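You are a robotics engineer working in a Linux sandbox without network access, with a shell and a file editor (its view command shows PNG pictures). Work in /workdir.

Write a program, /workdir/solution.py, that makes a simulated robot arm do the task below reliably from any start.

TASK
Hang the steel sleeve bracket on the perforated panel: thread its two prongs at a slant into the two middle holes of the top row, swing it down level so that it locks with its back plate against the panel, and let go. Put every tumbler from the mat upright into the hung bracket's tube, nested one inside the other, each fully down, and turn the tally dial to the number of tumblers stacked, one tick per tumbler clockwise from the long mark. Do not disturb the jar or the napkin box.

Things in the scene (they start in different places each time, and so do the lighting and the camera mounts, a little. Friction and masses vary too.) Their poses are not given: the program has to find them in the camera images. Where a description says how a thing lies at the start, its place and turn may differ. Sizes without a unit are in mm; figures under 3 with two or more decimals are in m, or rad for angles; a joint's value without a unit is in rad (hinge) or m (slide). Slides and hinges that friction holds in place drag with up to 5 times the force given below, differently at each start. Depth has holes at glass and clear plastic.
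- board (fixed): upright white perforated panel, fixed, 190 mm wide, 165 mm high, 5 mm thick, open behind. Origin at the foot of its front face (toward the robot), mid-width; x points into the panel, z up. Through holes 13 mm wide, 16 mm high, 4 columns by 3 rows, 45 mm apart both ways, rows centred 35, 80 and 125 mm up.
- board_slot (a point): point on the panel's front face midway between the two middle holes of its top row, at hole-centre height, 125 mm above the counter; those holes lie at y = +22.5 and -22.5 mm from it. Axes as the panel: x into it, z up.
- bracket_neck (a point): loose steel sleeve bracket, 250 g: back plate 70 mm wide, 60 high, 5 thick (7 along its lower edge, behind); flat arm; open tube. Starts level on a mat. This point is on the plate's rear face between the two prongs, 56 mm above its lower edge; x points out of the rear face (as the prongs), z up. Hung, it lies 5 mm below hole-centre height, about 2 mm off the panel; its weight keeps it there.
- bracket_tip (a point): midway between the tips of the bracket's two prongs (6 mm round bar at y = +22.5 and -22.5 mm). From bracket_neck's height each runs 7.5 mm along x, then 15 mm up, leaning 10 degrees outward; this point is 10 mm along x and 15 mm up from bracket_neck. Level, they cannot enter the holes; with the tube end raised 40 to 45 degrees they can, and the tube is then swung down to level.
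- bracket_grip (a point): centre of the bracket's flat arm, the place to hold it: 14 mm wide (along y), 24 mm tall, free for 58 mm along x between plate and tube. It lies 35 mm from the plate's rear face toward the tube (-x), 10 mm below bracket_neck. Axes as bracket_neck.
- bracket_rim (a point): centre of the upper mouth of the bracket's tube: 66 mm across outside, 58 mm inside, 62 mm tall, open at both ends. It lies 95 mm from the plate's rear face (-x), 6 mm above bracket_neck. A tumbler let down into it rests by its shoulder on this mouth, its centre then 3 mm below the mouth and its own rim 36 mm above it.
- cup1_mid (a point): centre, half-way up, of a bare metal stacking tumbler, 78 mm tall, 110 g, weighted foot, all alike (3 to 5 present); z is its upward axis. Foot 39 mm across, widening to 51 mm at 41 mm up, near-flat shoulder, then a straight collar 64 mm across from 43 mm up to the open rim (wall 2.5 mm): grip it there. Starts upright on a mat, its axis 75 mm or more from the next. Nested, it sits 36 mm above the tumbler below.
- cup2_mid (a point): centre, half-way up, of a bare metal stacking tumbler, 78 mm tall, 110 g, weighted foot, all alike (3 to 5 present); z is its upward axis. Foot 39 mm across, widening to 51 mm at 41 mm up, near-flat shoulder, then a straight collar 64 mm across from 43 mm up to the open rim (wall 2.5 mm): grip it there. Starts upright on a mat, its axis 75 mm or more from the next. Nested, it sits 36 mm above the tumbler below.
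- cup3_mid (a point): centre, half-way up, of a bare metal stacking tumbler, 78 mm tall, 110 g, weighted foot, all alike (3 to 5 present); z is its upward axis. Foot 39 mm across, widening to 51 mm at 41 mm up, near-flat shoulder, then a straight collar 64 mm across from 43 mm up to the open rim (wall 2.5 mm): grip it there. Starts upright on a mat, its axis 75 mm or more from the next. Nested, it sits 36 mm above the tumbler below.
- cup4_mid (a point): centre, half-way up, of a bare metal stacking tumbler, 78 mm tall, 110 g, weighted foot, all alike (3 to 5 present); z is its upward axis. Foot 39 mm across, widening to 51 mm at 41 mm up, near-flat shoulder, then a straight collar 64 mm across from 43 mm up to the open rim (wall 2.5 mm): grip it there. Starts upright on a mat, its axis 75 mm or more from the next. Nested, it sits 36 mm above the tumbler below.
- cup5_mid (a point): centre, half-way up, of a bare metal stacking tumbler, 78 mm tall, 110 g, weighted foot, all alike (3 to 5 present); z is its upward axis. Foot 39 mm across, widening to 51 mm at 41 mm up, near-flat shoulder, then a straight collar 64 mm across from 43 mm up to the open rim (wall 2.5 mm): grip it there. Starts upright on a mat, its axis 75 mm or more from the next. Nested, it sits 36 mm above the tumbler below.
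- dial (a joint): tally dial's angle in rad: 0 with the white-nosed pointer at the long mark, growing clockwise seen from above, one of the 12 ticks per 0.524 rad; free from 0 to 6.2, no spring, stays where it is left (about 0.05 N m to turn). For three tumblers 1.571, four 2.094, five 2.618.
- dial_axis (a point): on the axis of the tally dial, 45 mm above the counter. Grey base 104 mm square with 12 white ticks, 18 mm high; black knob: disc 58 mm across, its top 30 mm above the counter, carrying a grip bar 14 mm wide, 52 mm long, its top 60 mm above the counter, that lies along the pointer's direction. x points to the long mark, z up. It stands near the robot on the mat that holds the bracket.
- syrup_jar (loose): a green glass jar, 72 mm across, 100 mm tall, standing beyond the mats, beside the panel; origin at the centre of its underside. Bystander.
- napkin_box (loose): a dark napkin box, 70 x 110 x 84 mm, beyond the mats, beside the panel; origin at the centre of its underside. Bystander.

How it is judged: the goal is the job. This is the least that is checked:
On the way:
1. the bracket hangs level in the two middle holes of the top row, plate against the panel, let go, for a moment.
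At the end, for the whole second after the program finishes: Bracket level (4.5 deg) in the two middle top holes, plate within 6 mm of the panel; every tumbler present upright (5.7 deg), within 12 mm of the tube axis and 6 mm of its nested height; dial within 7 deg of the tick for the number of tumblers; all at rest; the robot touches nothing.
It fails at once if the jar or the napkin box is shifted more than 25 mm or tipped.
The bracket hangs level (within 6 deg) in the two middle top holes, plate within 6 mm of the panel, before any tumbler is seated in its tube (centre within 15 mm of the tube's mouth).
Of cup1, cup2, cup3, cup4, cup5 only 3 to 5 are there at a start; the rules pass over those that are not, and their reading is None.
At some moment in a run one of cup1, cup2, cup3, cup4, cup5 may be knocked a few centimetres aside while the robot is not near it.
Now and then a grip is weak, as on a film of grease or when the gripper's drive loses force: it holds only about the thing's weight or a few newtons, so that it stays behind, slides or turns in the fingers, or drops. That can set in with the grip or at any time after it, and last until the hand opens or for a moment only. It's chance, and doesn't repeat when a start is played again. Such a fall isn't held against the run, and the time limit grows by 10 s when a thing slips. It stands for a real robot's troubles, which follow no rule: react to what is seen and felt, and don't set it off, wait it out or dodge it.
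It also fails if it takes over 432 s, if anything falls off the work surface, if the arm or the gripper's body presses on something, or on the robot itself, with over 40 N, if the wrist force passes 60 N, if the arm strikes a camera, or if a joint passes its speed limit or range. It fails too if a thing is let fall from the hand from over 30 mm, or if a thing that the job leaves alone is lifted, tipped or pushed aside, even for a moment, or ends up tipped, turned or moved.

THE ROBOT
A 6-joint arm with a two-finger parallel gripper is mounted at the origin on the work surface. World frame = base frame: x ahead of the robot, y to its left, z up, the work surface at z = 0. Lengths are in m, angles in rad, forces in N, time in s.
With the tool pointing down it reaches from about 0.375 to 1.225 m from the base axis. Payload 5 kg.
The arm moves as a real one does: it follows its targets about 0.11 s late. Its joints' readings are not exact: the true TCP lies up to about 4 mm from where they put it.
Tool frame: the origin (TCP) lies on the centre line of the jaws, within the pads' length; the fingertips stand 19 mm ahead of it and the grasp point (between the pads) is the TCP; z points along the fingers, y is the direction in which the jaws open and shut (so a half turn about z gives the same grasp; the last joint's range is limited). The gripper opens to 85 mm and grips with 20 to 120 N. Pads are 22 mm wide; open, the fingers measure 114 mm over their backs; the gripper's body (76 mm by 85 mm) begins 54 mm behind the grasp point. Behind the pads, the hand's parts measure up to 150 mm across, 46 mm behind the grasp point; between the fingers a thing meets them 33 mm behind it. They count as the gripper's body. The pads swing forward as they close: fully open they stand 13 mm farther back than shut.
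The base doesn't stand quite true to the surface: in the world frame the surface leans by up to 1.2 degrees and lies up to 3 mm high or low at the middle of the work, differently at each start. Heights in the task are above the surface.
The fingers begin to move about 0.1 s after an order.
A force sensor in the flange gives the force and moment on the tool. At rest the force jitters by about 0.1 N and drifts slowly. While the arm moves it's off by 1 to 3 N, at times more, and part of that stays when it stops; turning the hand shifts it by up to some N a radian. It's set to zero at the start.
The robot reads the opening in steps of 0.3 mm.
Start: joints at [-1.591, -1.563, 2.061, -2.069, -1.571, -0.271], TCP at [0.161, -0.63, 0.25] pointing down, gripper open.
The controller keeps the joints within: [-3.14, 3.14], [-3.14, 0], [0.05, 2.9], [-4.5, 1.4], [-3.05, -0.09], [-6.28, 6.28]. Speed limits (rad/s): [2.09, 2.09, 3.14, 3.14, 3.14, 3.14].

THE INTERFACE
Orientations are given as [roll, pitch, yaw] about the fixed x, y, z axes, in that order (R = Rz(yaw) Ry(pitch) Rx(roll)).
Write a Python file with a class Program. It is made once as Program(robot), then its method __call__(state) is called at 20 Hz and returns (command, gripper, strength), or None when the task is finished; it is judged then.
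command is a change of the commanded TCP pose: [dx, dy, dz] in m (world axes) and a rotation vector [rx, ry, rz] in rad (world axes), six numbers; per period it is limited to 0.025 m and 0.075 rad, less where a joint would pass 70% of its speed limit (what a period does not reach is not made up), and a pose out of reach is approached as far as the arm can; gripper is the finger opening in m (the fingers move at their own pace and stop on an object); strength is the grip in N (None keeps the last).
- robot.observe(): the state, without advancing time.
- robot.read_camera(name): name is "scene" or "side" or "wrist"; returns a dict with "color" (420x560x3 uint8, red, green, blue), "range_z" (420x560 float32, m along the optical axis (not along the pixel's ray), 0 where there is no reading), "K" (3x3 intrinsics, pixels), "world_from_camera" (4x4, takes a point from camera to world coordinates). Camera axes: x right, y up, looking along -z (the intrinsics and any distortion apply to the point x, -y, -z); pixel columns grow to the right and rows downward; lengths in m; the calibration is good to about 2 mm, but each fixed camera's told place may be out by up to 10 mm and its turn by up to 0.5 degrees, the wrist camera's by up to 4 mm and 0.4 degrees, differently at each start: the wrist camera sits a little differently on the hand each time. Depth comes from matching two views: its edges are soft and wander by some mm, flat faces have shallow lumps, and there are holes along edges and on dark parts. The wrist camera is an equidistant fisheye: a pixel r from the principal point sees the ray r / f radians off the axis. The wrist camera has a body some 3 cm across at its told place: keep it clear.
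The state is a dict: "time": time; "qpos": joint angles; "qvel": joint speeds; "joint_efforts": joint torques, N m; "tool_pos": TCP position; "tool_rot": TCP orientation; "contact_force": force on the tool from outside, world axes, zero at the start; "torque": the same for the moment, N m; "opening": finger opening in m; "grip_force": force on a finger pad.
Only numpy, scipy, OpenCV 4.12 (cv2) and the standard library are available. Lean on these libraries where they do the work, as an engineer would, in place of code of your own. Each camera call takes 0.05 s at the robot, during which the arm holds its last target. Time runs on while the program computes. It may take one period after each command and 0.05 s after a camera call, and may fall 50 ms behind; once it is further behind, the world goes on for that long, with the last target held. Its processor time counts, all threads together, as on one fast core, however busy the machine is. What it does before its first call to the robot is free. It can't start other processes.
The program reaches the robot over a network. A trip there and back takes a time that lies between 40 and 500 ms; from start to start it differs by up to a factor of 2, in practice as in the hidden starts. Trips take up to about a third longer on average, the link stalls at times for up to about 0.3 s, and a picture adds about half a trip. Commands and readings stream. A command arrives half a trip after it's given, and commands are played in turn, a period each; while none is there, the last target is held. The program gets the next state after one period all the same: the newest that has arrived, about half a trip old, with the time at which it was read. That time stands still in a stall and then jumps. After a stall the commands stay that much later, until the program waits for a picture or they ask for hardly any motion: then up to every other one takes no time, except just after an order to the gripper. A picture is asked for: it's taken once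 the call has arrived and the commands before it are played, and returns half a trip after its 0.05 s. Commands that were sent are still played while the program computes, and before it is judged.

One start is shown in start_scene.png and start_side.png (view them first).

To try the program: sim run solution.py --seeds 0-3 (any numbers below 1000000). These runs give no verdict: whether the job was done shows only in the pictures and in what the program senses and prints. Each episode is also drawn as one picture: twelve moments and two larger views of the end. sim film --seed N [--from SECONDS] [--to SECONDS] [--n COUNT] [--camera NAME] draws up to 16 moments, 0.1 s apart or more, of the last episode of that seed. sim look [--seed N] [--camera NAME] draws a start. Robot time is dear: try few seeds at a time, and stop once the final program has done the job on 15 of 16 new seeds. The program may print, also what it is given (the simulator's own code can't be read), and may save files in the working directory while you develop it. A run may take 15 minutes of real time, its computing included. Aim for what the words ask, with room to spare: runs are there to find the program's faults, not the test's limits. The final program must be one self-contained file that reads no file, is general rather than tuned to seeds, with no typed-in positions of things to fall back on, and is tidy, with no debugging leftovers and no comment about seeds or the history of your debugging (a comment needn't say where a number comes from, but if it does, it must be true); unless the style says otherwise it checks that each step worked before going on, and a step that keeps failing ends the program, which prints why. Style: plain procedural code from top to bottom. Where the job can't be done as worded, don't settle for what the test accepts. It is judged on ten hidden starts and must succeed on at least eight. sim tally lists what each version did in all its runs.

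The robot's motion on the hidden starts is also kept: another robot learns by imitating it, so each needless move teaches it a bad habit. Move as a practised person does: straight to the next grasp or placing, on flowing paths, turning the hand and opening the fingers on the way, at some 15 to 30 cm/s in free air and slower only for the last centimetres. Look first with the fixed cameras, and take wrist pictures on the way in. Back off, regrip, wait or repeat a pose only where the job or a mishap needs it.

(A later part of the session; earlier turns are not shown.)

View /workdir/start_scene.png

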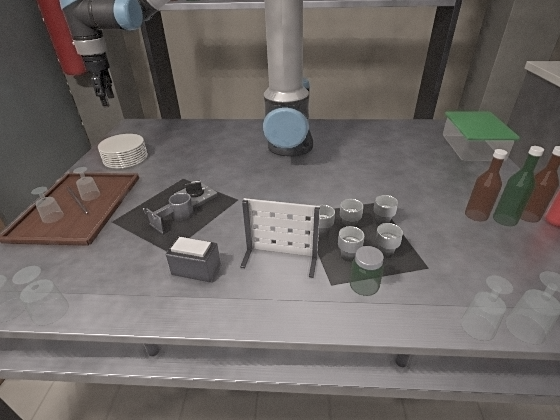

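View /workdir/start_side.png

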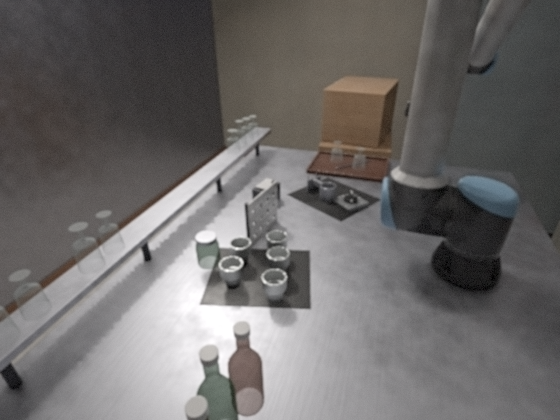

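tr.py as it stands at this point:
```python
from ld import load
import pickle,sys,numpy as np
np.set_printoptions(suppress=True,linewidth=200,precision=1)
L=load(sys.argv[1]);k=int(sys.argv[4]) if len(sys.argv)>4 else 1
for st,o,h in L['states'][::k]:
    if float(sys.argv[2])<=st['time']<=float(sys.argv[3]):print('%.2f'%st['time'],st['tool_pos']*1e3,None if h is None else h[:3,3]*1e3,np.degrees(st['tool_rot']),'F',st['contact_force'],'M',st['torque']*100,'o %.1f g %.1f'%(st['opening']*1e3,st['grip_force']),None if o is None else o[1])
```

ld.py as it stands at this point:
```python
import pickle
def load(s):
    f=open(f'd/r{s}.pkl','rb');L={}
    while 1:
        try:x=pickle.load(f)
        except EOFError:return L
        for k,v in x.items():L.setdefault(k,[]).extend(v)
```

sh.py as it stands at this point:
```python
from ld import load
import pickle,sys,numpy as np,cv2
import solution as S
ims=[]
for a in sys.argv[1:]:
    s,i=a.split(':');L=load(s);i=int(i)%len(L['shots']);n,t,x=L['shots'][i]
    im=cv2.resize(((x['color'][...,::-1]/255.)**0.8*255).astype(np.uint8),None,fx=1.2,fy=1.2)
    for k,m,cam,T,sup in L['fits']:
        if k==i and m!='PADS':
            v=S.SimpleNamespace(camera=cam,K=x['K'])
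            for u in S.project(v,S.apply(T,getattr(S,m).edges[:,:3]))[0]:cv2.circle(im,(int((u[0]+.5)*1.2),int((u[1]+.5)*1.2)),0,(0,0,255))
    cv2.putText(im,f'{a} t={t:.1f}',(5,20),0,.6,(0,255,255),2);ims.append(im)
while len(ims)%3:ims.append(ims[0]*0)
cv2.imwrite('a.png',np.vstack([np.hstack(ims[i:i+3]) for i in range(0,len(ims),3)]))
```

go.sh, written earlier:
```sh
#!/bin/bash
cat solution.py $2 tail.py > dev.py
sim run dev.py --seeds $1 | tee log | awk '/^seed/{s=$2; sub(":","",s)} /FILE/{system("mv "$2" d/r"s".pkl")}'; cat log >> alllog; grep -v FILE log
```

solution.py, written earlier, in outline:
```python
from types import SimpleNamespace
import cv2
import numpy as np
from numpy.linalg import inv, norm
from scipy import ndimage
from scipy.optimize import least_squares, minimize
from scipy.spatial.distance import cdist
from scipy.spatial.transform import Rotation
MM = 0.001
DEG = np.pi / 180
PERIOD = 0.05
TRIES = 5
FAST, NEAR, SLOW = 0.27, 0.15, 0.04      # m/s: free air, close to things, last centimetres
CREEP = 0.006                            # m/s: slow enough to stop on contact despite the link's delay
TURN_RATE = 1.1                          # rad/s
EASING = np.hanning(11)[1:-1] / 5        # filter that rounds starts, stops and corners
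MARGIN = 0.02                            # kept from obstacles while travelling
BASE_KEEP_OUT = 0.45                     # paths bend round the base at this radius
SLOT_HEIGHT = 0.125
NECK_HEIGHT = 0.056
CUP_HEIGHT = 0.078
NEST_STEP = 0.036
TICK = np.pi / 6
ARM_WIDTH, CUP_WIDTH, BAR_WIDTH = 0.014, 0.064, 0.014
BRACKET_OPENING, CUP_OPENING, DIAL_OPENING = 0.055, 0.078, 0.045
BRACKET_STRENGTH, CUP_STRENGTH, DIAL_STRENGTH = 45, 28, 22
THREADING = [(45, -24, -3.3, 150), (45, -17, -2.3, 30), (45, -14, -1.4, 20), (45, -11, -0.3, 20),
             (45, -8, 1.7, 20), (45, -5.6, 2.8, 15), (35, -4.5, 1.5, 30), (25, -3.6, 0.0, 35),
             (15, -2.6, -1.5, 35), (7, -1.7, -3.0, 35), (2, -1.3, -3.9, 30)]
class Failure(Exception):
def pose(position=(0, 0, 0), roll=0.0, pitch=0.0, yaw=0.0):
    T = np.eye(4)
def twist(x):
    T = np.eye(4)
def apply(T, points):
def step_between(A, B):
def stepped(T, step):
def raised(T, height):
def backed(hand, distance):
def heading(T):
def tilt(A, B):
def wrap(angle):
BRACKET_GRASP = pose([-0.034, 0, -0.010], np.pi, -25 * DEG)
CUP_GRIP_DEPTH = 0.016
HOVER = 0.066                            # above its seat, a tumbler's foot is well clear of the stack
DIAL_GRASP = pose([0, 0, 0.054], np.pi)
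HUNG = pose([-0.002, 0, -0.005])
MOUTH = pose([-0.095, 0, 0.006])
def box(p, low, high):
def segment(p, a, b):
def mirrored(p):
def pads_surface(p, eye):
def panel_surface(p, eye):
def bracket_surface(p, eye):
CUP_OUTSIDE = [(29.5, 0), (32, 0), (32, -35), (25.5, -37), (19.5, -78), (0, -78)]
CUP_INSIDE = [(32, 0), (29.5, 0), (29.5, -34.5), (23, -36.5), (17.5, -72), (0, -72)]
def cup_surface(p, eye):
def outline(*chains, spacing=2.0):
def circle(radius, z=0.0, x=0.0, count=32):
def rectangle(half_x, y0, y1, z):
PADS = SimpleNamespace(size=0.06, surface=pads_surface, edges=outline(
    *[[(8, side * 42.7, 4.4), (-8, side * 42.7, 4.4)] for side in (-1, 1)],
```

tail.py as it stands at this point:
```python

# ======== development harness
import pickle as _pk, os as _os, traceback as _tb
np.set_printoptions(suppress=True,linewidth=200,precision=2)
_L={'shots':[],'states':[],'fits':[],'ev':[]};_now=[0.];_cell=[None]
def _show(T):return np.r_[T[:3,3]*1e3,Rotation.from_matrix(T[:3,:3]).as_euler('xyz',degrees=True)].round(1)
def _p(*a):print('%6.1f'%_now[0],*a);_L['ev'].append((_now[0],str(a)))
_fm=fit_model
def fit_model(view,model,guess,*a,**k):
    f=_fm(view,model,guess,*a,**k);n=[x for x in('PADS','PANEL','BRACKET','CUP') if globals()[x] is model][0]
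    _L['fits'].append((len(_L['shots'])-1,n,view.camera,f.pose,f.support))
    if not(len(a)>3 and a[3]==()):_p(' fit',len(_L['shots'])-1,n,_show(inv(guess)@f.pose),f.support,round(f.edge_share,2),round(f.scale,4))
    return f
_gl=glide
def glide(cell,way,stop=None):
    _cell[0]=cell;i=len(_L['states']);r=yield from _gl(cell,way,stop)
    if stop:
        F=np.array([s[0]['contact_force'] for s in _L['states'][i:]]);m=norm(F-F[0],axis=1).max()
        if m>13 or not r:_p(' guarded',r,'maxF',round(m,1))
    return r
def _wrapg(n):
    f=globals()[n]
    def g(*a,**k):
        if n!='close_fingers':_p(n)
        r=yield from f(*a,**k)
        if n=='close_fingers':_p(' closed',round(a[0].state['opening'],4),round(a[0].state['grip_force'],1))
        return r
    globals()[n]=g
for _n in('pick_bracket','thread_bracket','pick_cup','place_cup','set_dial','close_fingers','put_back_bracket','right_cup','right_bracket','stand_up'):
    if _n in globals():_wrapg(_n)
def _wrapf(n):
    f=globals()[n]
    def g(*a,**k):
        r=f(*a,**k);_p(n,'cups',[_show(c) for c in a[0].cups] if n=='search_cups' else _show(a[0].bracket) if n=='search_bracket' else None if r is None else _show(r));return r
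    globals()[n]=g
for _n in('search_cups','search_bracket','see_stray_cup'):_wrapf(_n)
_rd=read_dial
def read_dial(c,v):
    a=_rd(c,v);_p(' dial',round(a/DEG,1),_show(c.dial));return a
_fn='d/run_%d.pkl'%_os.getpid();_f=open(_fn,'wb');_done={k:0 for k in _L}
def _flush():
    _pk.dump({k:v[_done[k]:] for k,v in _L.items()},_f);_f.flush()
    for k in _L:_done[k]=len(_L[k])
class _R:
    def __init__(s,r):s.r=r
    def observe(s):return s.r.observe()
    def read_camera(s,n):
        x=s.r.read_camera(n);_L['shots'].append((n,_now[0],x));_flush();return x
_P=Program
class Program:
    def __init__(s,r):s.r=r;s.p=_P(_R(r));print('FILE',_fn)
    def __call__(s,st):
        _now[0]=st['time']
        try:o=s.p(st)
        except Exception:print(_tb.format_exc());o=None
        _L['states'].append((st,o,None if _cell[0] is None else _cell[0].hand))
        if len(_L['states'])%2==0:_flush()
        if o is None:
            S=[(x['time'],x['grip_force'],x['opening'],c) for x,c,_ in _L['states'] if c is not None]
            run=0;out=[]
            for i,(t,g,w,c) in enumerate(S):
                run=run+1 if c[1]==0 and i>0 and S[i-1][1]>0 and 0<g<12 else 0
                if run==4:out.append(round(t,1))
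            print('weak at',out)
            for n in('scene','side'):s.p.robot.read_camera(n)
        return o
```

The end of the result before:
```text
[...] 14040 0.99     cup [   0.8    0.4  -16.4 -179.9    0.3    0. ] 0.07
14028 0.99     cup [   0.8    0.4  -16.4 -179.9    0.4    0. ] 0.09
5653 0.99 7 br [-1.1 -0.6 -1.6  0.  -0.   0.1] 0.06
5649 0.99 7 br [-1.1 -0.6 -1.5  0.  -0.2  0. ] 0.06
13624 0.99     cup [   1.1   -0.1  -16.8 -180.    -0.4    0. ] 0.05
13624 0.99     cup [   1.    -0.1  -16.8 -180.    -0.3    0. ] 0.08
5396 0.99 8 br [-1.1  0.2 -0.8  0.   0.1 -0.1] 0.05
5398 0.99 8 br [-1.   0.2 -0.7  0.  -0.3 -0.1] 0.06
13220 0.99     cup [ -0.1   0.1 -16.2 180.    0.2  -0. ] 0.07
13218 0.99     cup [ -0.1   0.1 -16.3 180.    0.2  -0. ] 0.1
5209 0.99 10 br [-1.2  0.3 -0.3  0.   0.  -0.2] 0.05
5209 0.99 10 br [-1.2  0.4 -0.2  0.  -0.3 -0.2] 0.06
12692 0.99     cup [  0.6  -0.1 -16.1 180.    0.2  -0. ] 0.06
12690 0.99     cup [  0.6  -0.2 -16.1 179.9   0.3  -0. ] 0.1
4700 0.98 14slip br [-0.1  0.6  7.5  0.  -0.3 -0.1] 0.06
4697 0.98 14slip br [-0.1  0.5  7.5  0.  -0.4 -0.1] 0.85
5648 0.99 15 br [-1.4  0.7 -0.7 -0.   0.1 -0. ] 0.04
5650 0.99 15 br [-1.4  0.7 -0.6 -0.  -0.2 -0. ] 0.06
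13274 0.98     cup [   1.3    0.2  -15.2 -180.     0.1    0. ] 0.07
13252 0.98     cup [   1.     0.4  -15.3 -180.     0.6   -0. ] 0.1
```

```bash
cd /workdir; sed -i "s/0<g<12 else 0/0<g<0.65*c[2] else 0/; s/for _n in('pick_bracket',/for _n in('find_hidden_cup','pick_bracket',/" tail.py; cat > f.sh <<'E'
grep -vE "fit .* (PADS|PANEL|CUP|BRACKET) |  closed 0.0(6|1)[0-9]* [2-9][0-9]|pick_cup|place_cup|search_cups cups \[\]|printed|drawn" | cut -c1-220
E
./go.sh 16-23 | bash f.sh
```

```text
seed 16: ran (77.03 s, 3.22 s of it while the program computed)
  peaks (forces smoothed over 0.04 s; joint_speed as a share of its limit): {'wrist_N': 9.84, 'joint_speed': 0.47}
       0.0 pick_bracket
       9.3 thread_bracket
      63.5 set_dial
      67.4  dial 235.0 [ 363.6 -278.8    7.3   -0.1    0.2   -5.9]
      74.1  dial 149.5 [ 363.6 -278.8    7.3   -0.1    0.2   -5.9]
    Done: bracket hung, 5 tumblers stacked, dial set.
    weak at []
seed 17: ran (74.02 s, 2.53 s of it while the program computed)
  peaks (forces smoothed over 0.04 s; joint_speed as a share of its limit): {'wrist_N': 8.87, 'joint_speed': 0.41}
       0.0 pick_bracket
       9.1 thread_bracket
      60.5 set_dial
      64.2  dial 221.5 [ 369.7 -283.5   -3.4    1.2    0.3  -27.4]
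      70.8  dial 121.0 [ 369.7 -283.5   -3.4    1.2    0.3  -27.4]
    Done: bracket hung, 4 tumblers stacked, dial set.
    weak at []
seed 18: ran (62.35 s, 2.16 s of it while the program computed)
  peaks (forces smoothed over 0.04 s; joint_speed as a share of its limit): {'wrist_N': 10.52, 'joint_speed': 0.48}
       0.0 pick_bracket
      10.7 thread_bracket
      22.8  guarded True maxF 13.3
      47.4 set_dial
      50.9  dial 286.5 [386.1 165.5  -0.3   0.4  -0.7   5.5]
      59.0  dial 90.0 [386.1 165.5  -0.3   0.4  -0.7   5.5]
    Done: bracket hung, 3 tumblers stacked, dial set.
    weak at []
seed 19: ran (74.66 s, 2.64 s of it while the program computed)
  peaks (forces smoothed over 0.04 s; joint_speed as a share of its limit): {'wrist_N': 20.08, 'joint_speed': 0.4}
       0.0 pick_bracket
      13.6 thread_bracket
      59.3 set_dial
      63.8  dial 274.5 [340.3 351.5   2.8   0.5  -0.5  -0.4]
      71.3  dial 120.5 [340.3 351.5   2.8   0.5  -0.5  -0.4]
    Done: bracket hung, 4 tumblers stacked, dial set.
    weak at []
seed 20: stopped at 77.81 s: the force at the wrist passed 60 N (77.81 s, 4.06 s of it while the program computed)
  peaks (forces smoothed over 0.04 s; joint_speed as a share of its limit): {'wrist_N': 70.51, 'joint_speed': 0.41}
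       0.0 pick_bracket
      12.3 thread_bracket
      73.5 see_stray_cup cups [ 767.3 -199.3   59.2  -76.8   86.6  -91.6]
seed 21: ran (77.8 s, 2.56 s of it while the program computed)
  peaks (forces smoothed over 0.04 s; joint_speed as a share of its limit): {'wrist_N': 12.14, 'joint_speed': 0.46}
       0.0 pick_bracket
      13.3 thread_bracket
      62.2 set_dial
      67.0  dial 244.0 [385.7 346.9   2.7   0.4   1.5  38.8]
      73.7  dial 121.0 [385.7 346.9   2.7   0.4   1.5  38.8]
    Done: bracket hung, 4 tumblers stacked, dial set.
    weak at []
seed 22: ran (31.81 s, 3.63 s of it while the program computed)
  peaks (forces smoothed over 0.04 s; joint_speed as a share of its limit): {'wrist_N': 54.52, 'joint_speed': 0.49}
       0.0 pick_bracket
      10.2 thread_bracket
      15.4 search_bracket cups [649.7 110.8  50.7  -0.3   0.7  -5.1]
      15.4 pick_bracket
      18.2 search_bracket cups [690.2 107.5  50.1  -0.3   0.8  -5. ]
      18.2 pick_bracket
      21.5 search_bracket cups [730.7 104.3  49.7  -0.3   0.7  -4.9]
      21.5 pick_bracket
      24.8 search_bracket cups [771.3 101.2  49.1  -0.3   0.7  -4.7]
      24.8 pick_bracket
    Stopped: the bracket stands where the hand cannot get at it.
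    weak at []
seed 23: ran (93.02 s, 3.66 s of it while the program computed)
  peaks (forces smoothed over 0.04 s; joint_speed as a share of its limit): {'wrist_N': 8.6, 'joint_speed': 0.43}
       0.0 pick_bracket
      10.4  guarded False maxF 3.8
      11.0 search_bracket cups [633.  185.   55.9  -0.6  -0.   20. ]
      11.0 pick_bracket
      18.6 thread_bracket
      79.4 set_dial
      83.2  dial 218.0 [438.2 155.    0.2  -0.6  -0.1  -0.6]
      89.6  dial 149.5 [438.2 155.    0.2  -0.6  -0.1  -0.6]
    Done: bracket hung, 5 tumblers stacked, dial set.
    weak at [9.6]
8 run
```

```bash
cd /workdir; sed -n '/^seed 20/,/^seed 21/p' log | cut -c1-150 | tail -32; sed -n '/^seed 22/,/^seed 23/p' log | cut -c1-150 | head -14; python3 tr.py 22 12.4 15.5 1; python3 - <<'E'
from ld import load
print([(i,n,round(t,1)) for i,(n,t,_) in enumerate(load(20)['shots'])])
E
python3 sh.py 20:0 20:6 20:-5 20:-4 20:-2 20:-1 22:4 22:5 22:6
```

View /workdir/a.png

```text
      17.4  fit 5 BRACKET [-0.8  2.3  0.6 -0.1 -0.1  0.3] 3945 0.66 1.0
      17.4 pick_cup
      22.6  closed 0.0642 29.3
      22.6 place_cup
      24.1  fit 7 CUP [ 0.7 -0.9 -1.2  0.1  0.4 -0. ] 13134 0.41 1.0
      27.7  fit 8 CUP [-0.2  0.5 -0.2  0.3 -0.2 -0. ] 7270 0.77 1.0
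      27.7 pick_cup
      32.8  closed 0.0631 29.9
      32.8 place_cup
      34.6  fit 10 CUP [ 0.6 -0.6 -0.8  0.1  0.3 -0. ] 13160 0.41 1.0
      38.2  fit 11 CUP [-0.5  0.3 -0.4  0.2 -0.5 -0. ] 7071 0.71 1.0
      38.2 pick_cup
      43.3  closed 0.0623 30.1
      43.3 place_cup
      45.2  fit 13 CUP [ 0.6 -0.5 -0.8 -0.2  0.3  0. ] 13188 0.41 1.0
      48.7  fit 14 CUP [-0.6  0.6 -0.5  0.3 -0.6 -0. ] 7149 0.73 1.0
      48.7 pick_cup
      53.8  closed 0.0626 30.7
      53.8 place_cup
      56.0  fit 16 CUP [ 0.7 -0.6 -0.8 -0.1  0.2 -0. ] 13200 0.37 1.0
      59.4  fit 17 CUP [-0.8  0.8 -0.7 -0.2 -0.4  0. ] 7084 0.79 1.0
      59.4 pick_cup
      64.8  closed 0.0645 29.2
      64.8 place_cup
      67.1  fit 19 CUP [ 0.6 -0.5 -1.2 -0.3  0.4 -0. ] 13190 0.4 1.0
      70.7  fit 20 CUP [-0.8  1.  -0.3 -0.4 -0.9  0. ] 7128 0.78 1.0
      70.7 pick_cup
      73.5  fit 21 CUP [-1.3  0.9 -3.1 -4.6 -2.1  0.1] 3030 0.22 1.0
      73.5 see_stray_cup cups [ 767.3 -199.3   59.2  -76.8   86.6  -91.6]
seed 21: ran (77.8 s, 2.56 s of it while the program computed)
seed 20 drawn, picture: /workdir/pics/film_52_20.png
seed 21 drawn, picture: /workdir/pics/film_52_21.png
seed 22: ran (31.81 s, 3.63 s of it while the program computed)
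  peaks (forces smoothed over 0.04 s; joint_speed as a share of its limit): {'wrist_N': 54.52, 'joint_speed': 0.49}
  printed:
    FILE d/run_12930.pkl
       0.0  fit 2 PADS [-1.1  0.2  1.8  0.   0.  -0. ] 1654 1.0 0.999
       0.0 pick_bracket
       4.7  fit 3 BRACKET [ 0.5 -3.1 -0.6 -0.  -0.  -1.1] 3008 0.96 1.0
       8.2  closed 0.0133 45.6
      10.2  fit 4 PANEL [ 0.3  0.1 -0.2  0.1 -0.   0. ] 31265 0.93 1.0023
      10.2  fit 4 BRACKET [-0.3 -0.2 -0.5 -0.  -0.   0.1] 5101 0.23 1.0
      10.2 thread_bracket
      15.4  fit 5 BRACKET [ 0.8  1.5  1.  -1.4  7.5  0. ] 4370 0.71 1.0
      15.4 search_bracket cups [649.7 110.8  50.7  -0.3   0.7  -5.1]
      15.4 pick_bracket
12.43 [634.2 112.2 135. ] [648.  110.8 137.7] [179.7  16.9  -5.5] F [ 2.1 -0.7 -2.6] M [-12.4 -99.4  -5.4] o 13.3 g 45.0 0.0
12.47 [636.  111.9 135.1] [648.9 110.7 138.1] [179.7  18.3  -5.5] F [ 1.2 -0.9 -2.6] M [ -12.9 -102.5   -4.3] o 13.3 g 45.0 0.0
12.52 [637.9 111.7 135.3] [649.8 110.6 138.5] [179.8  19.4  -5.4] F [ 2.4 -1.1 -2.9] M [ -12.8 -107.8   -4.9] o 13.3 g 45.0 0.0
12.57 [639.6 111.5 135.5] [650.6 110.5 139. ] [179.8  20.   -5.4] F [ 2.1 -0.9 -2. ] M [ -13.4 -107.6   -4.3] o 13.3 g 45.0 0.0
12.61 [640.8 111.4 135.6] [651.4 110.4 139.4] [179.8  20.3  -5.4] F [ 2.1 -1.2 -3.5] M [ -13.3 -107.    -5.2] o 13.3 g 45.0 0.0
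12.66 [642.1 111.2 135.8] [652.2 110.4 139.9] [179.8  20.5  -5.4] F [ 1.9 -1.2 -2.8] M [ -12.8 -106.    -4.9] o 13.3 g 45.0 0.0
12.71 [643.2 111.2 136. ] [652.9 110.3 140.1] [179.8  20.6  -5.4] F [ 1.6 -0.9 -3.1] M [ -13.  -104.5   -5.2] o 13.3 g 45.0 0.0
12.77 [644.5 111.1 136.4] [653.4 110.3 140.2] [179.8  20.7  -5.4] F [ 1.6 -1.2 -2.8] M [ -11.6 -104.3   -4.6] o 13.3 g 45.0 0.0
12.82 [645.5 111.  136.7] [653.8 110.2 140. ] [179.8  20.7  -5.4] F [ 1.6 -1.1 -3. ] M [ -11.5 -103.5   -4.7] o 13.3 g 45.0 0.0
12.85 [646.2 110.9 136.9] [654.  110.2 139.4] [179.8  20.7  -5.4] F [ 0.9 -0.7 -3. ] M [ -12.8 -103.6   -4. ] o 13.3 g 45.0 0.0
12.90 [647.1 110.8 137.2] [653.9 110.2 138.4] [179.8  20.7  -5.4] F [ 1.1 -0.8 -2.9] M [ -12.1 -103.5   -4.4] o 13.3 g 45.0 0.0
12.95 [648.  110.8 137.6] [653.8 110.2 137.2] [179.8  20.7  -5.4] F [ 1.2 -1.1 -2.8] M [ -11.4 -102.5   -3.6] o 13.3 g 45.0 0.0
13.02 [649.2 110.7 138.2] [653.6 110.2 135.8] [179.8  20.7  -5.4] F [ 1.7 -1.3 -3.1] M [ -13.3 -102.9   -4.7] o 13.3 g 45.0 0.0
13.07 [650.1 110.6 138.6] [653.3 110.3 134.2] [179.8  20.7  -5.4] F [ 1.3 -1.1 -3.6] M [ -12.1 -103.4   -4.4] o 13.3 g 45.0 0.0
13.12 [650.9 110.5 139.1] [653.1 110.3 132.6] [179.8  20.7  -5.4] F [ 1.5 -0.9 -3.6] M [ -12.  -103.6   -4.8] o 13.3 g 45.0 0.0
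13.18 [651.8 110.4 139.5] [652.9 110.3 130.9] [179.8  20.6  -5.4] F [ 1.5 -1.  -3.3] M [ -12.7 -100.9   -4.5] o 13.3 g 45.0 0.0
13.22 [652.4 110.4 139.8] [652.8 110.3 129.2] [179.8  20.5  -5.4] F [ 0.9 -0.7 -2.8] M [-11.7 -89.5  -4.6] o 13.3 g 45.0 0.0
13.26 [652.8 110.3 139.9] [652.7 110.3 127.5] [179.8  20.4  -5.4] F [ 0.8 -0.6 -2.2] M [-12.3 -73.9  -6. ] o 13.3 g 45.1 0.0
13.28 [653.  110.3 139.9] [652.7 110.3 125.7] [179.8  20.2  -5.4] F [ 0.3 -0.6 -1.4] M [-10.9 -69.2  -5.3] o 13.3 g 45.1 0.0
13.32 [653.4 110.2 139.7] [652.7 110.3 124. ] [179.8  19.7  -5.4] F [ 2.  -0.6 -1.1] M [-12.5 -90.2  -5. ] o 13.3 g 45.2 0.0
13.38 [653.9 110.2 139.3] [652.8 110.3 122.2] [179.8  18.7  -5.4] F [ 1.8 -0.7 -2.5] M [-12.9 -98.9  -4.7] o 13.3 g 45.1 0.0
13.47 [654.  110.1 137.6] [653.  110.3 120.5] [179.8  16.1  -5.3] F [ 2.5 -1.5 -3.5] M [-11.  -88.9  -6.4] o 13.3 g 45.0 0.0
13.52 [653.9 110.2 136.3] [653.2 110.2 118.8] [179.8  14.3  -5.3] F [ 2.5 -1.5 -2.4] M [ -9.2 -79.2  -6.4] o 13.3 g 45.0 0.0
13.53 [653.8 110.2 135.9] [653.4 110.2 117. ] [179.8  13.7  -5.3] F [ 1.3 -1.3 -2.7] M [ -9.8 -67.9  -5.8] o 13.3 g 45.0 0.0
13.57 [653.6 110.2 135. ] [653.7 110.2 115.4] [179.8  12.4  -5.3] F [ 1.8 -0.8 -2.6] M [ -8.3 -65.5  -7.2] o 13.3 g 45.0 0.0
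13.62 [653.4 110.2 133.5] [654.  110.1 113.7] [179.8  10.4  -5.3] F [ 2.8 -0.6 -2.3] M [ -6.6 -57.8  -7.5] o 13.3 g 45.0 0.0
13.67 [653.3 110.3 131.9] [654.3 110.1 112.3] [179.8   8.2  -5.3] F [ 2.8 -1.2 -1.9] M [ -5.  -47.9  -8.1] o 13.3 g 45.0 0.0
13.76 [653.  110.3 128.8] [654.6 110.1 111.1] [179.8   4.   -5.3] F [ 2.4  0.8 -2.7] M [ -3.3 -26.7  -8.8] o 13.3 g 45.0 0.0
13.81 [652.9 110.3 127.1] [654.8 110.1 110.1] [179.8   1.7  -5.3] F [ 2.   0.7 -1.5] M [ -0.9 -13.9  -8.8] o 13.3 g 45.0 0.0
13.82 [652.9 110.3 126.8] [655.  110.1 109.5] [179.8   1.3  -5.3] F [ 1.8  0.2 -1.6] M [ -1.4 -12.2  -7.8] o 13.3 g 45.0 0.0
13.87 [652.9 110.3 125. ] [655.1 110.  109.2] [179.8  -1.   -5.3] F [ 2.5  0.3 -2.1] M [ 0.1 -1.3 -8.9] o 13.3 g 45.0 0.0
13.92 [652.9 110.3 123.2] [655.1 110.  109. ] [179.9  -3.3  -5.3] F [ 3.6 -1.1 -1.9] M [ 1.3  9.3 -9.7] o 13.3 g 45.0 0.0
14.02 [653.2 110.3 119.7] [655.1 110.  109. ] [179.9  -7.8  -5.3] F [ 2.8 -1.3 -1.8] M [ 3.  32.  -9.1] o 13.3 g 45.0 0.0
14.07 [653.4 110.2 118. ] [655.1 110.  109. ] [179.9 -10.   -5.3] F [ 2.8 -1.6 -2.4] M [  4.6  42.4 -11.5] o 13.3 g 45.0 0.0
14.12 [653.6 110.2 116.3] [655.1 110.  109. ] [179.9 -12.2  -5.3] F [ 3.2 -0.5 -1.8] M [  5.7  53.6 -11.1] o 13.3 g 45.0 0.078
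14.17 [653.9 110.2 114.6] [655.1 110.  109. ] [179.9 -14.3  -5.3] F [ 2.4 -1.4 -1.4] M [  6.5  65.  -10. ] o 13.3 g 45.0 0.078
14.22 [654.1 110.2 113.1] [655.1 110.  109. ] [179.9 -16.2  -5.3] F [ 1.9 -1.4  1.6] M [-12.3  65.5 -11. ] o 13.3 g 45.5 0.078
14.24 [654.3 110.1 112.5] [655.1 110.  109. ] [179.9 -17.2  -5.3] F [ 2.8 -1.2 11.7] M [-39.2  19.5 -12.8] o 13.3 g 47.1 0.078
14.29 [655.1 110.  112. ] [655.1 110.  109. ] [179.9 -18.9  -5.3] F [-8.9 -0.2 23.7] M [-24.8 213.4 -27. ] o 13.3 g 49.9 0.078
14.34 [655.4 110.  111.5] [655.  110.  109.1] [179.9 -20.2  -5.3] F [-16.2  -0.3  35.4] M [-30.6 287.1 -34.4] o 13.3 g 52.3 0.078
14.38 [655.6 110.  111.2] [654.8 110.1 109.7] [179.9 -21.1  -5.2] F [-20.1   0.1  40.4] M [-23.3 320.3 -34.1] o 13.3 g 53.5 0.078
14.46 [655.9 110.  111. ] [654.2 110.1 111.2] [179.9 -22.   -5.2] F [-24.1  -0.4  47.9] M [-60.6 352.6 -53.5] o 13.3 g 55.1 0.078
14.50 [655.9 110.  110.9] [653.  110.2 114. ] [179.9 -22.3  -5.2] F [-25.4  -0.4  48. ] M [-48.7 375.9 -48.8] o 13.3 g 55.4 0.078
14.55 [656.  110.  110.9] [651.3 110.4 118.2] [179.9 -22.4  -5.2] F [-24.9  -1.   46.8] M [-54.9 363.2 -51.2] o 13.3 g 55.2 0.078
14.60 [656.  110.  110.9] [649.1 110.6 123.7] [179.9 -22.5  -5.2] F [-25.3  -0.5  47.3] M [-49.6 383.9 -50.5] o 13.3 g 55.3 0.078
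14.63 [656.  110.  110.8] [646.3 110.9 130.3] [179.9 -22.5  -5.2] F [ 4.6 -0.1  1.4] M [22.2 58.7 -5.5] o 14.7 g 0.0 0.078
14.68 [655.4 110.1 109.7] [642.9 111.2 138. ] [179.9 -22.4  -5.2] F [ 3.  -0.8  0.1] M [  9.1  80.  -11.5] o 21.8 g 0.0 0.078
14.73 [655.1 110.1 109.2] [639.  111.6 146.7] [179.9 -22.4  -5.2] F [ 3.1 -0.8  1. ] M [  8.6  75.4 -11.9] o 29.1 g 0.0 0.078
14.79 [655.1 110.1 109.1] [634.4 112.  156.3] [179.9 -22.3  -5.3] F [ 2.6 -0.9  1. ] M [  8.2  74.3 -11.9] o 37.8 g 0.0 0.078
14.84 [655.1 110.1 109. ] [629.2 112.4 166.8] [179.9 -22.3  -5.3] F [ 2.9 -1.4  0.7] M [  8.3  74.  -12.2] o 45.4 g 0.0 0.078
14.89 [655.  110.  109.1] [623.9 112.9 177.4] [179.9 -22.3  -5.3] F [ 2.7 -1.2  0.4] M [  8.3  73.3 -11. ] o 52.8 g 0.0 0.078
14.95 [654.7 110.1 109.8] [619.  113.3 187.1] [179.9 -22.3  -5.3] F [ 3.  -1.2 -0.1] M [  7.8  72.4 -12.5] o 61.5 g 0.0 0.078
15.00 [654.1 110.1 111.1] [614.9 113.6 195.1] [179.9 -22.3  -5.3] F [ 3.9 -0.1 -0.3] M [  8.   73.4 -12.2] o 68.5 g 0.0 0.078
15.07 [652.4 110.3 115.2] [612.1 113.9 200.7] [179.9 -22.3  -5.3] F [ 3.5 -0.3 -0.1] M [  7.1  75.  -11.7] o 77.5 g 0.0 0.078
15.12 [650.6 110.4 119.4] [610.3 114.  204.1] [179.9 -22.3  -5.3] F [ 3.7 -1.3 -0.7] M [  6.9  74.4 -12.7] o 78.1 g 0.0 0.078
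15.18 [648.3 110.6 124.9] [609.5 114.1 205.8] [179.9 -22.3  -5.3] F [ 4.9  0.  -1.4] M [  6.1  74.6 -13.1] o 78.1 g 0.0 0.078
15.20 [647.  110.8 128.2] [609.2 114.1 206.3] [179.9 -22.3  -5.3] F [ 4.7 -0.9 -1.5] M [  6.5  73.8 -12.6] o 78.1 g 0.0 0.078
15.25 [643.9 111.1 135.4] [609.2 114.1 206.4] [179.9 -22.4  -5.2] F [ 4.7 -0.7 -0.1] M [  7.   71.7 -11.9] o 78.1 g 0.0 0.078
15.30 [640.2 111.4 143.7] [609.2 114.1 206.4] [179.9 -22.5  -5.2] F [ 4.1 -0.  -0.8] M [  7.3  74.  -11.4] o 78.1 g 0.0 0.078
15.38 [633.7 112.  157.8] [609.2 114.1 206.4] [179.9 -22.8  -5.2] F [ 3.6 -0.1 -0.2] M [  6.6  75.9 -10.9] o 78.1 g 0.0 0.078
15.43 [628.8 112.4 167.9] [609.  114.2 206.2] [179.9 -23.1  -5.2] F [ 3.5 -3.8  1.5] M [  7.7  75.5 -13.9] o 78.1 g 0.0 0.055
[(0, 'scene', 0.0), (1, 'side', 0.0), (2, 'wrist', 0.0), (3, 'wrist', 6.4), (4, 'wrist', 12.3), (5, 'wrist', 17.4), (6, 'wrist', 19.6), (7, 'wrist', 24.1), (8, 'wrist', 27.7), (9, 'wrist', 29.9), (10, 'wrist', 34.6), (11, 'wrist', 38.2), (12, 'wrist', 40.5), (13, 'wrist', 45.2), (14, 'wrist', 48.7), (15, 'wrist', 51.2), (16, 'wrist', 56.0), (17, 'wrist', 59.4), (18, 'wrist', 62.1), (19, 'wrist', 67.1), (20, 'wrist', 70.7), (21, 'wrist', 73.5)]
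```

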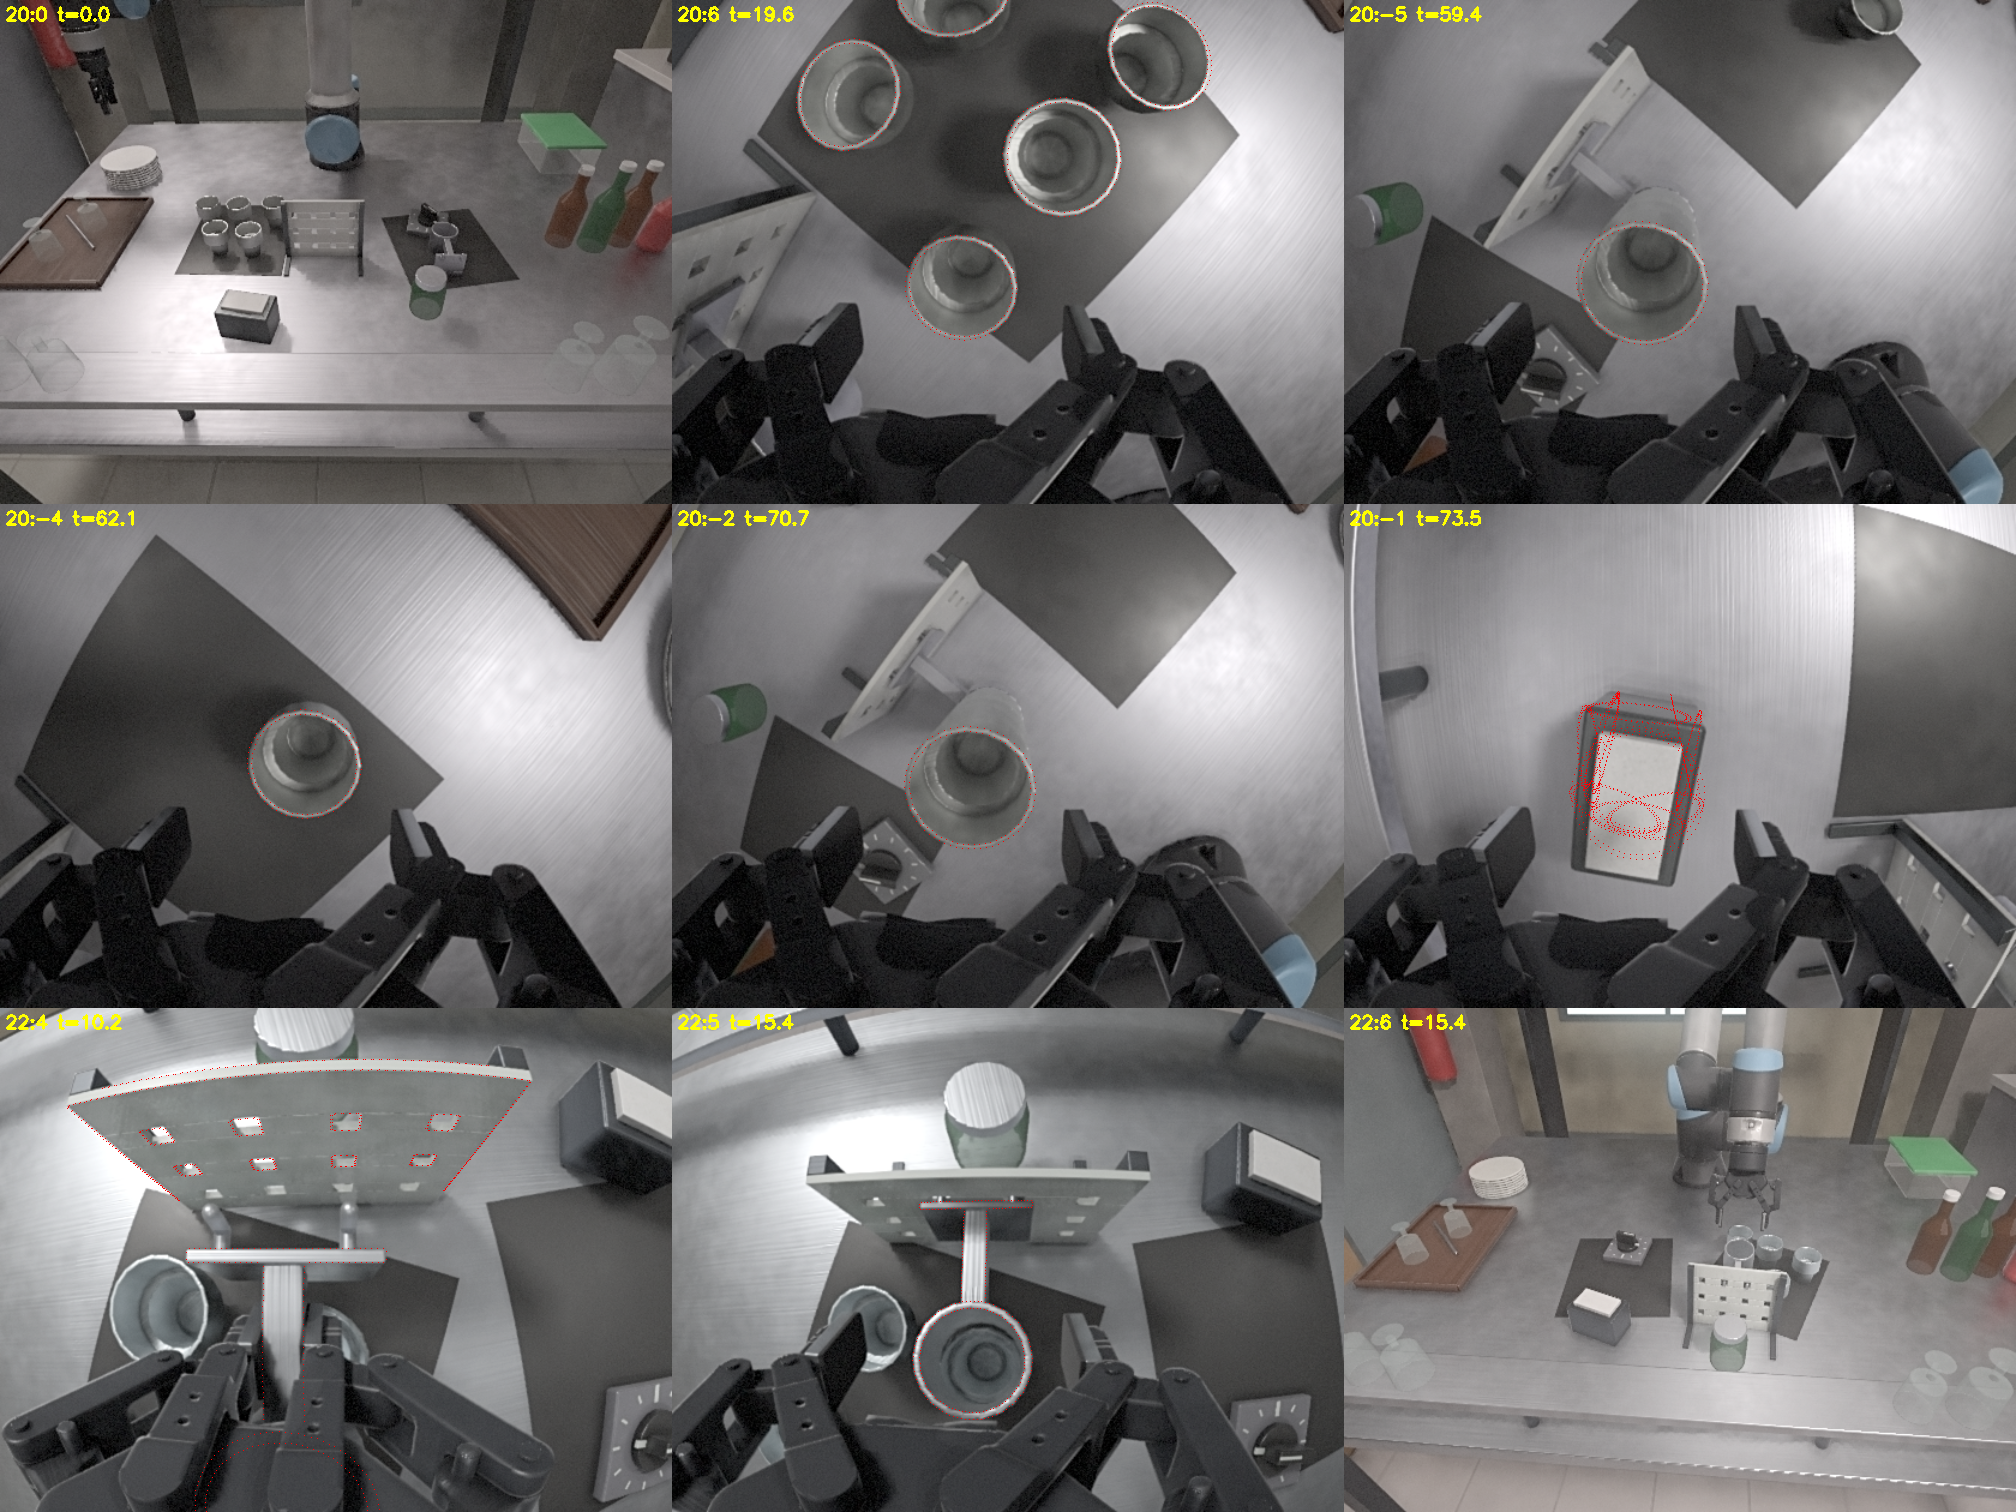

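```bash
cd /workdir; cat > t.py <<'E'
from ld import load
import pickle,glob,re
from solution import *
import solution as S
np.set_printoptions(suppress=True,linewidth=200,precision=0)
pk=S.peak
for s in range(24):
    if s<16:d=pickle.load(open(f'd/s{s}.pkl','rb'));sh=[d['scene'],d['side']]
    else:sh=[x for _,_,x in load(s)['shots'][:2]]
    it=iter(sh*2);c=SimpleNamespace(robot=SimpleNamespace(read_camera=lambda n:next(it)))
    survey(c);a,b,_=fixed_points(c);sc=[];S.peak=lambda x:(sc.append(round(float(x.max()),2)),pk(x))[1];find_rims(a,b);S.peak=pk
    rel=[apply(inv(c.panel@MOUTH),x[:3,3])[:2]*1e3 for x in c.cups]
    print(s,sc,sorted(rel,key=norm)[:2],[round(x[0,3],2) for x in c.cups])
E
python3 t.py; python3 sh.py 22:0 22:1 22:3
```

View /workdir/a.png

```text
0 [0.65, 0.45, 0.36] [array([-119., -149.]), array([  46., -223.])] [np.float64(0.56), np.float64(0.43), np.float64(0.4)]
1 [0.6, 0.47, 0.4, 0.38] [array([  -2., -150.]), array([-139., -135.])] [np.float64(0.47), np.float64(0.47), np.float64(0.48), np.float64(0.6)]
2 [0.66, 0.6, 0.52, 0.5, 0.46] [array([   6., -160.]), array([ 122., -191.])] [np.float64(0.59), np.float64(0.58), np.float64(0.46), np.float64(0.47), np.float64(0.48)]
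3 [0.65, 0.56, 0.56, 0.5] [array([ -22., -250.]), array([  96., -299.])] [np.float64(0.62), np.float64(0.51), np.float64(0.49), np.float64(0.47)]
4 [0.71, 0.63, 0.63] [array([-81., 164.]), array([-109.,  253.])] [np.float64(0.39), np.float64(0.53), np.float64(0.51)]
5 [0.52, 0.52, 0.49] [array([ -82., -251.]), array([  40., -261.])] [np.float64(0.5), np.float64(0.62), np.float64(0.52)]
6 [0.69, 0.58, 0.5] [array([  23., -165.]), array([  62., -254.])] [np.float64(0.56), np.float64(0.52), np.float64(0.58)]
7 [0.62, 0.54, 0.5] [array([  -2., -305.]), array([ 127., -339.])] [np.float64(0.62), np.float64(0.5), np.float64(0.5)]
8 [0.58, 0.53, 0.49, 0.43, 0.42] [array([ -28., -247.]), array([  72., -292.])] [np.float64(0.61), np.float64(0.5), np.float64(0.61), np.float64(0.49), np.float64(0.49)]
9 [0.7, 0.61, 0.57, 0.56] [array([-41., 143.]), array([-164.,   82.])] [np.float64(0.42), np.float64(0.54), np.float64(0.41), np.float64(0.54)]
10 [0.65, 0.54, 0.52, 0.5] [array([  39., -184.]), array([ -90., -219.])] [np.float64(0.5), np.float64(0.58), np.float64(0.55), np.float64(0.41)]
11 [0.8, 0.67, 0.63, 0.62] [array([-208.,  295.]), array([-109.,  359.])] [np.float64(0.55), np.float64(0.44), np.float64(0.44), np.float64(0.46)]
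12 [0.65, 0.65, 0.61] [array([-108.,   89.]), array([-18., 180.])] [np.float64(0.38), np.float64(0.48), np.float64(0.43)]
13 [0.72, 0.69, 0.69, 0.59] [array([-81., 301.]), array([-222.,  274.])] [np.float64(0.39), np.float64(0.51), np.float64(0.5), np.float64(0.37)]
14 [0.67, 0.66, 0.62] [array([-43., 129.]), array([-30., 221.])] [np.float64(0.55), np.float64(0.44), np.float64(0.57)]
15 [0.74, 0.73, 0.68, 0.65] [array([ 85., 264.]), array([-33., 290.])] [np.float64(0.45), np.float64(0.56), np.float64(0.56), np.float64(0.43)]
16 [0.88, 0.78, 0.71, 0.66, 0.65] [array([-16., 157.]), array([-139.,  132.])] [np.float64(0.46), np.float64(0.57), np.float64(0.54), np.float64(0.42), np.float64(0.42)]
17 [0.67, 0.67, 0.65, 0.55] [array([  6., 367.]), array([-118.,  402.])] [np.float64(0.57), np.float64(0.55), np.float64(0.42), np.float64(0.44)]
18 [0.48, 0.46, 0.38] [array([-156., -212.]), array([ -62., -271.])] [np.float64(0.39), np.float64(0.47), np.float64(0.34)]
19 [0.7, 0.49, 0.41] [array([ 126., -168.]), array([  10., -226.])] [np.float64(0.58), np.float64(0.48), np.float64(0.47)]
20 [0.53, 0.46, 0.45, 0.34, 0.29] [array([ -32., -154.]), array([  89., -191.])] [np.float64(0.5), np.float64(0.39), np.float64(0.51), np.float64(0.39), np.float64(0.39)]
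21 [0.51, 0.47, 0.47, 0.35] [array([ -40., -136.]), array([  -4., -208.])] [np.float64(0.43), np.float64(0.54), np.float64(0.41), np.float64(0.51)]
22 [0.66, 0.57, 0.54, 0.48, 0.47] [array([-16.,  -9.]), array([10., 75.])] [np.float64(0.52), np.float64(0.48), np.float64(0.61), np.float64(0.44), np.float64(0.58)]
23 [0.58, 0.57, 0.52, 0.51, 0.45] [array([ -17., -254.]), array([  94., -275.])] [np.float64(0.56), np.float64(0.59), np.float64(0.46), np.float64(0.45), np.float64(0.45)]
```

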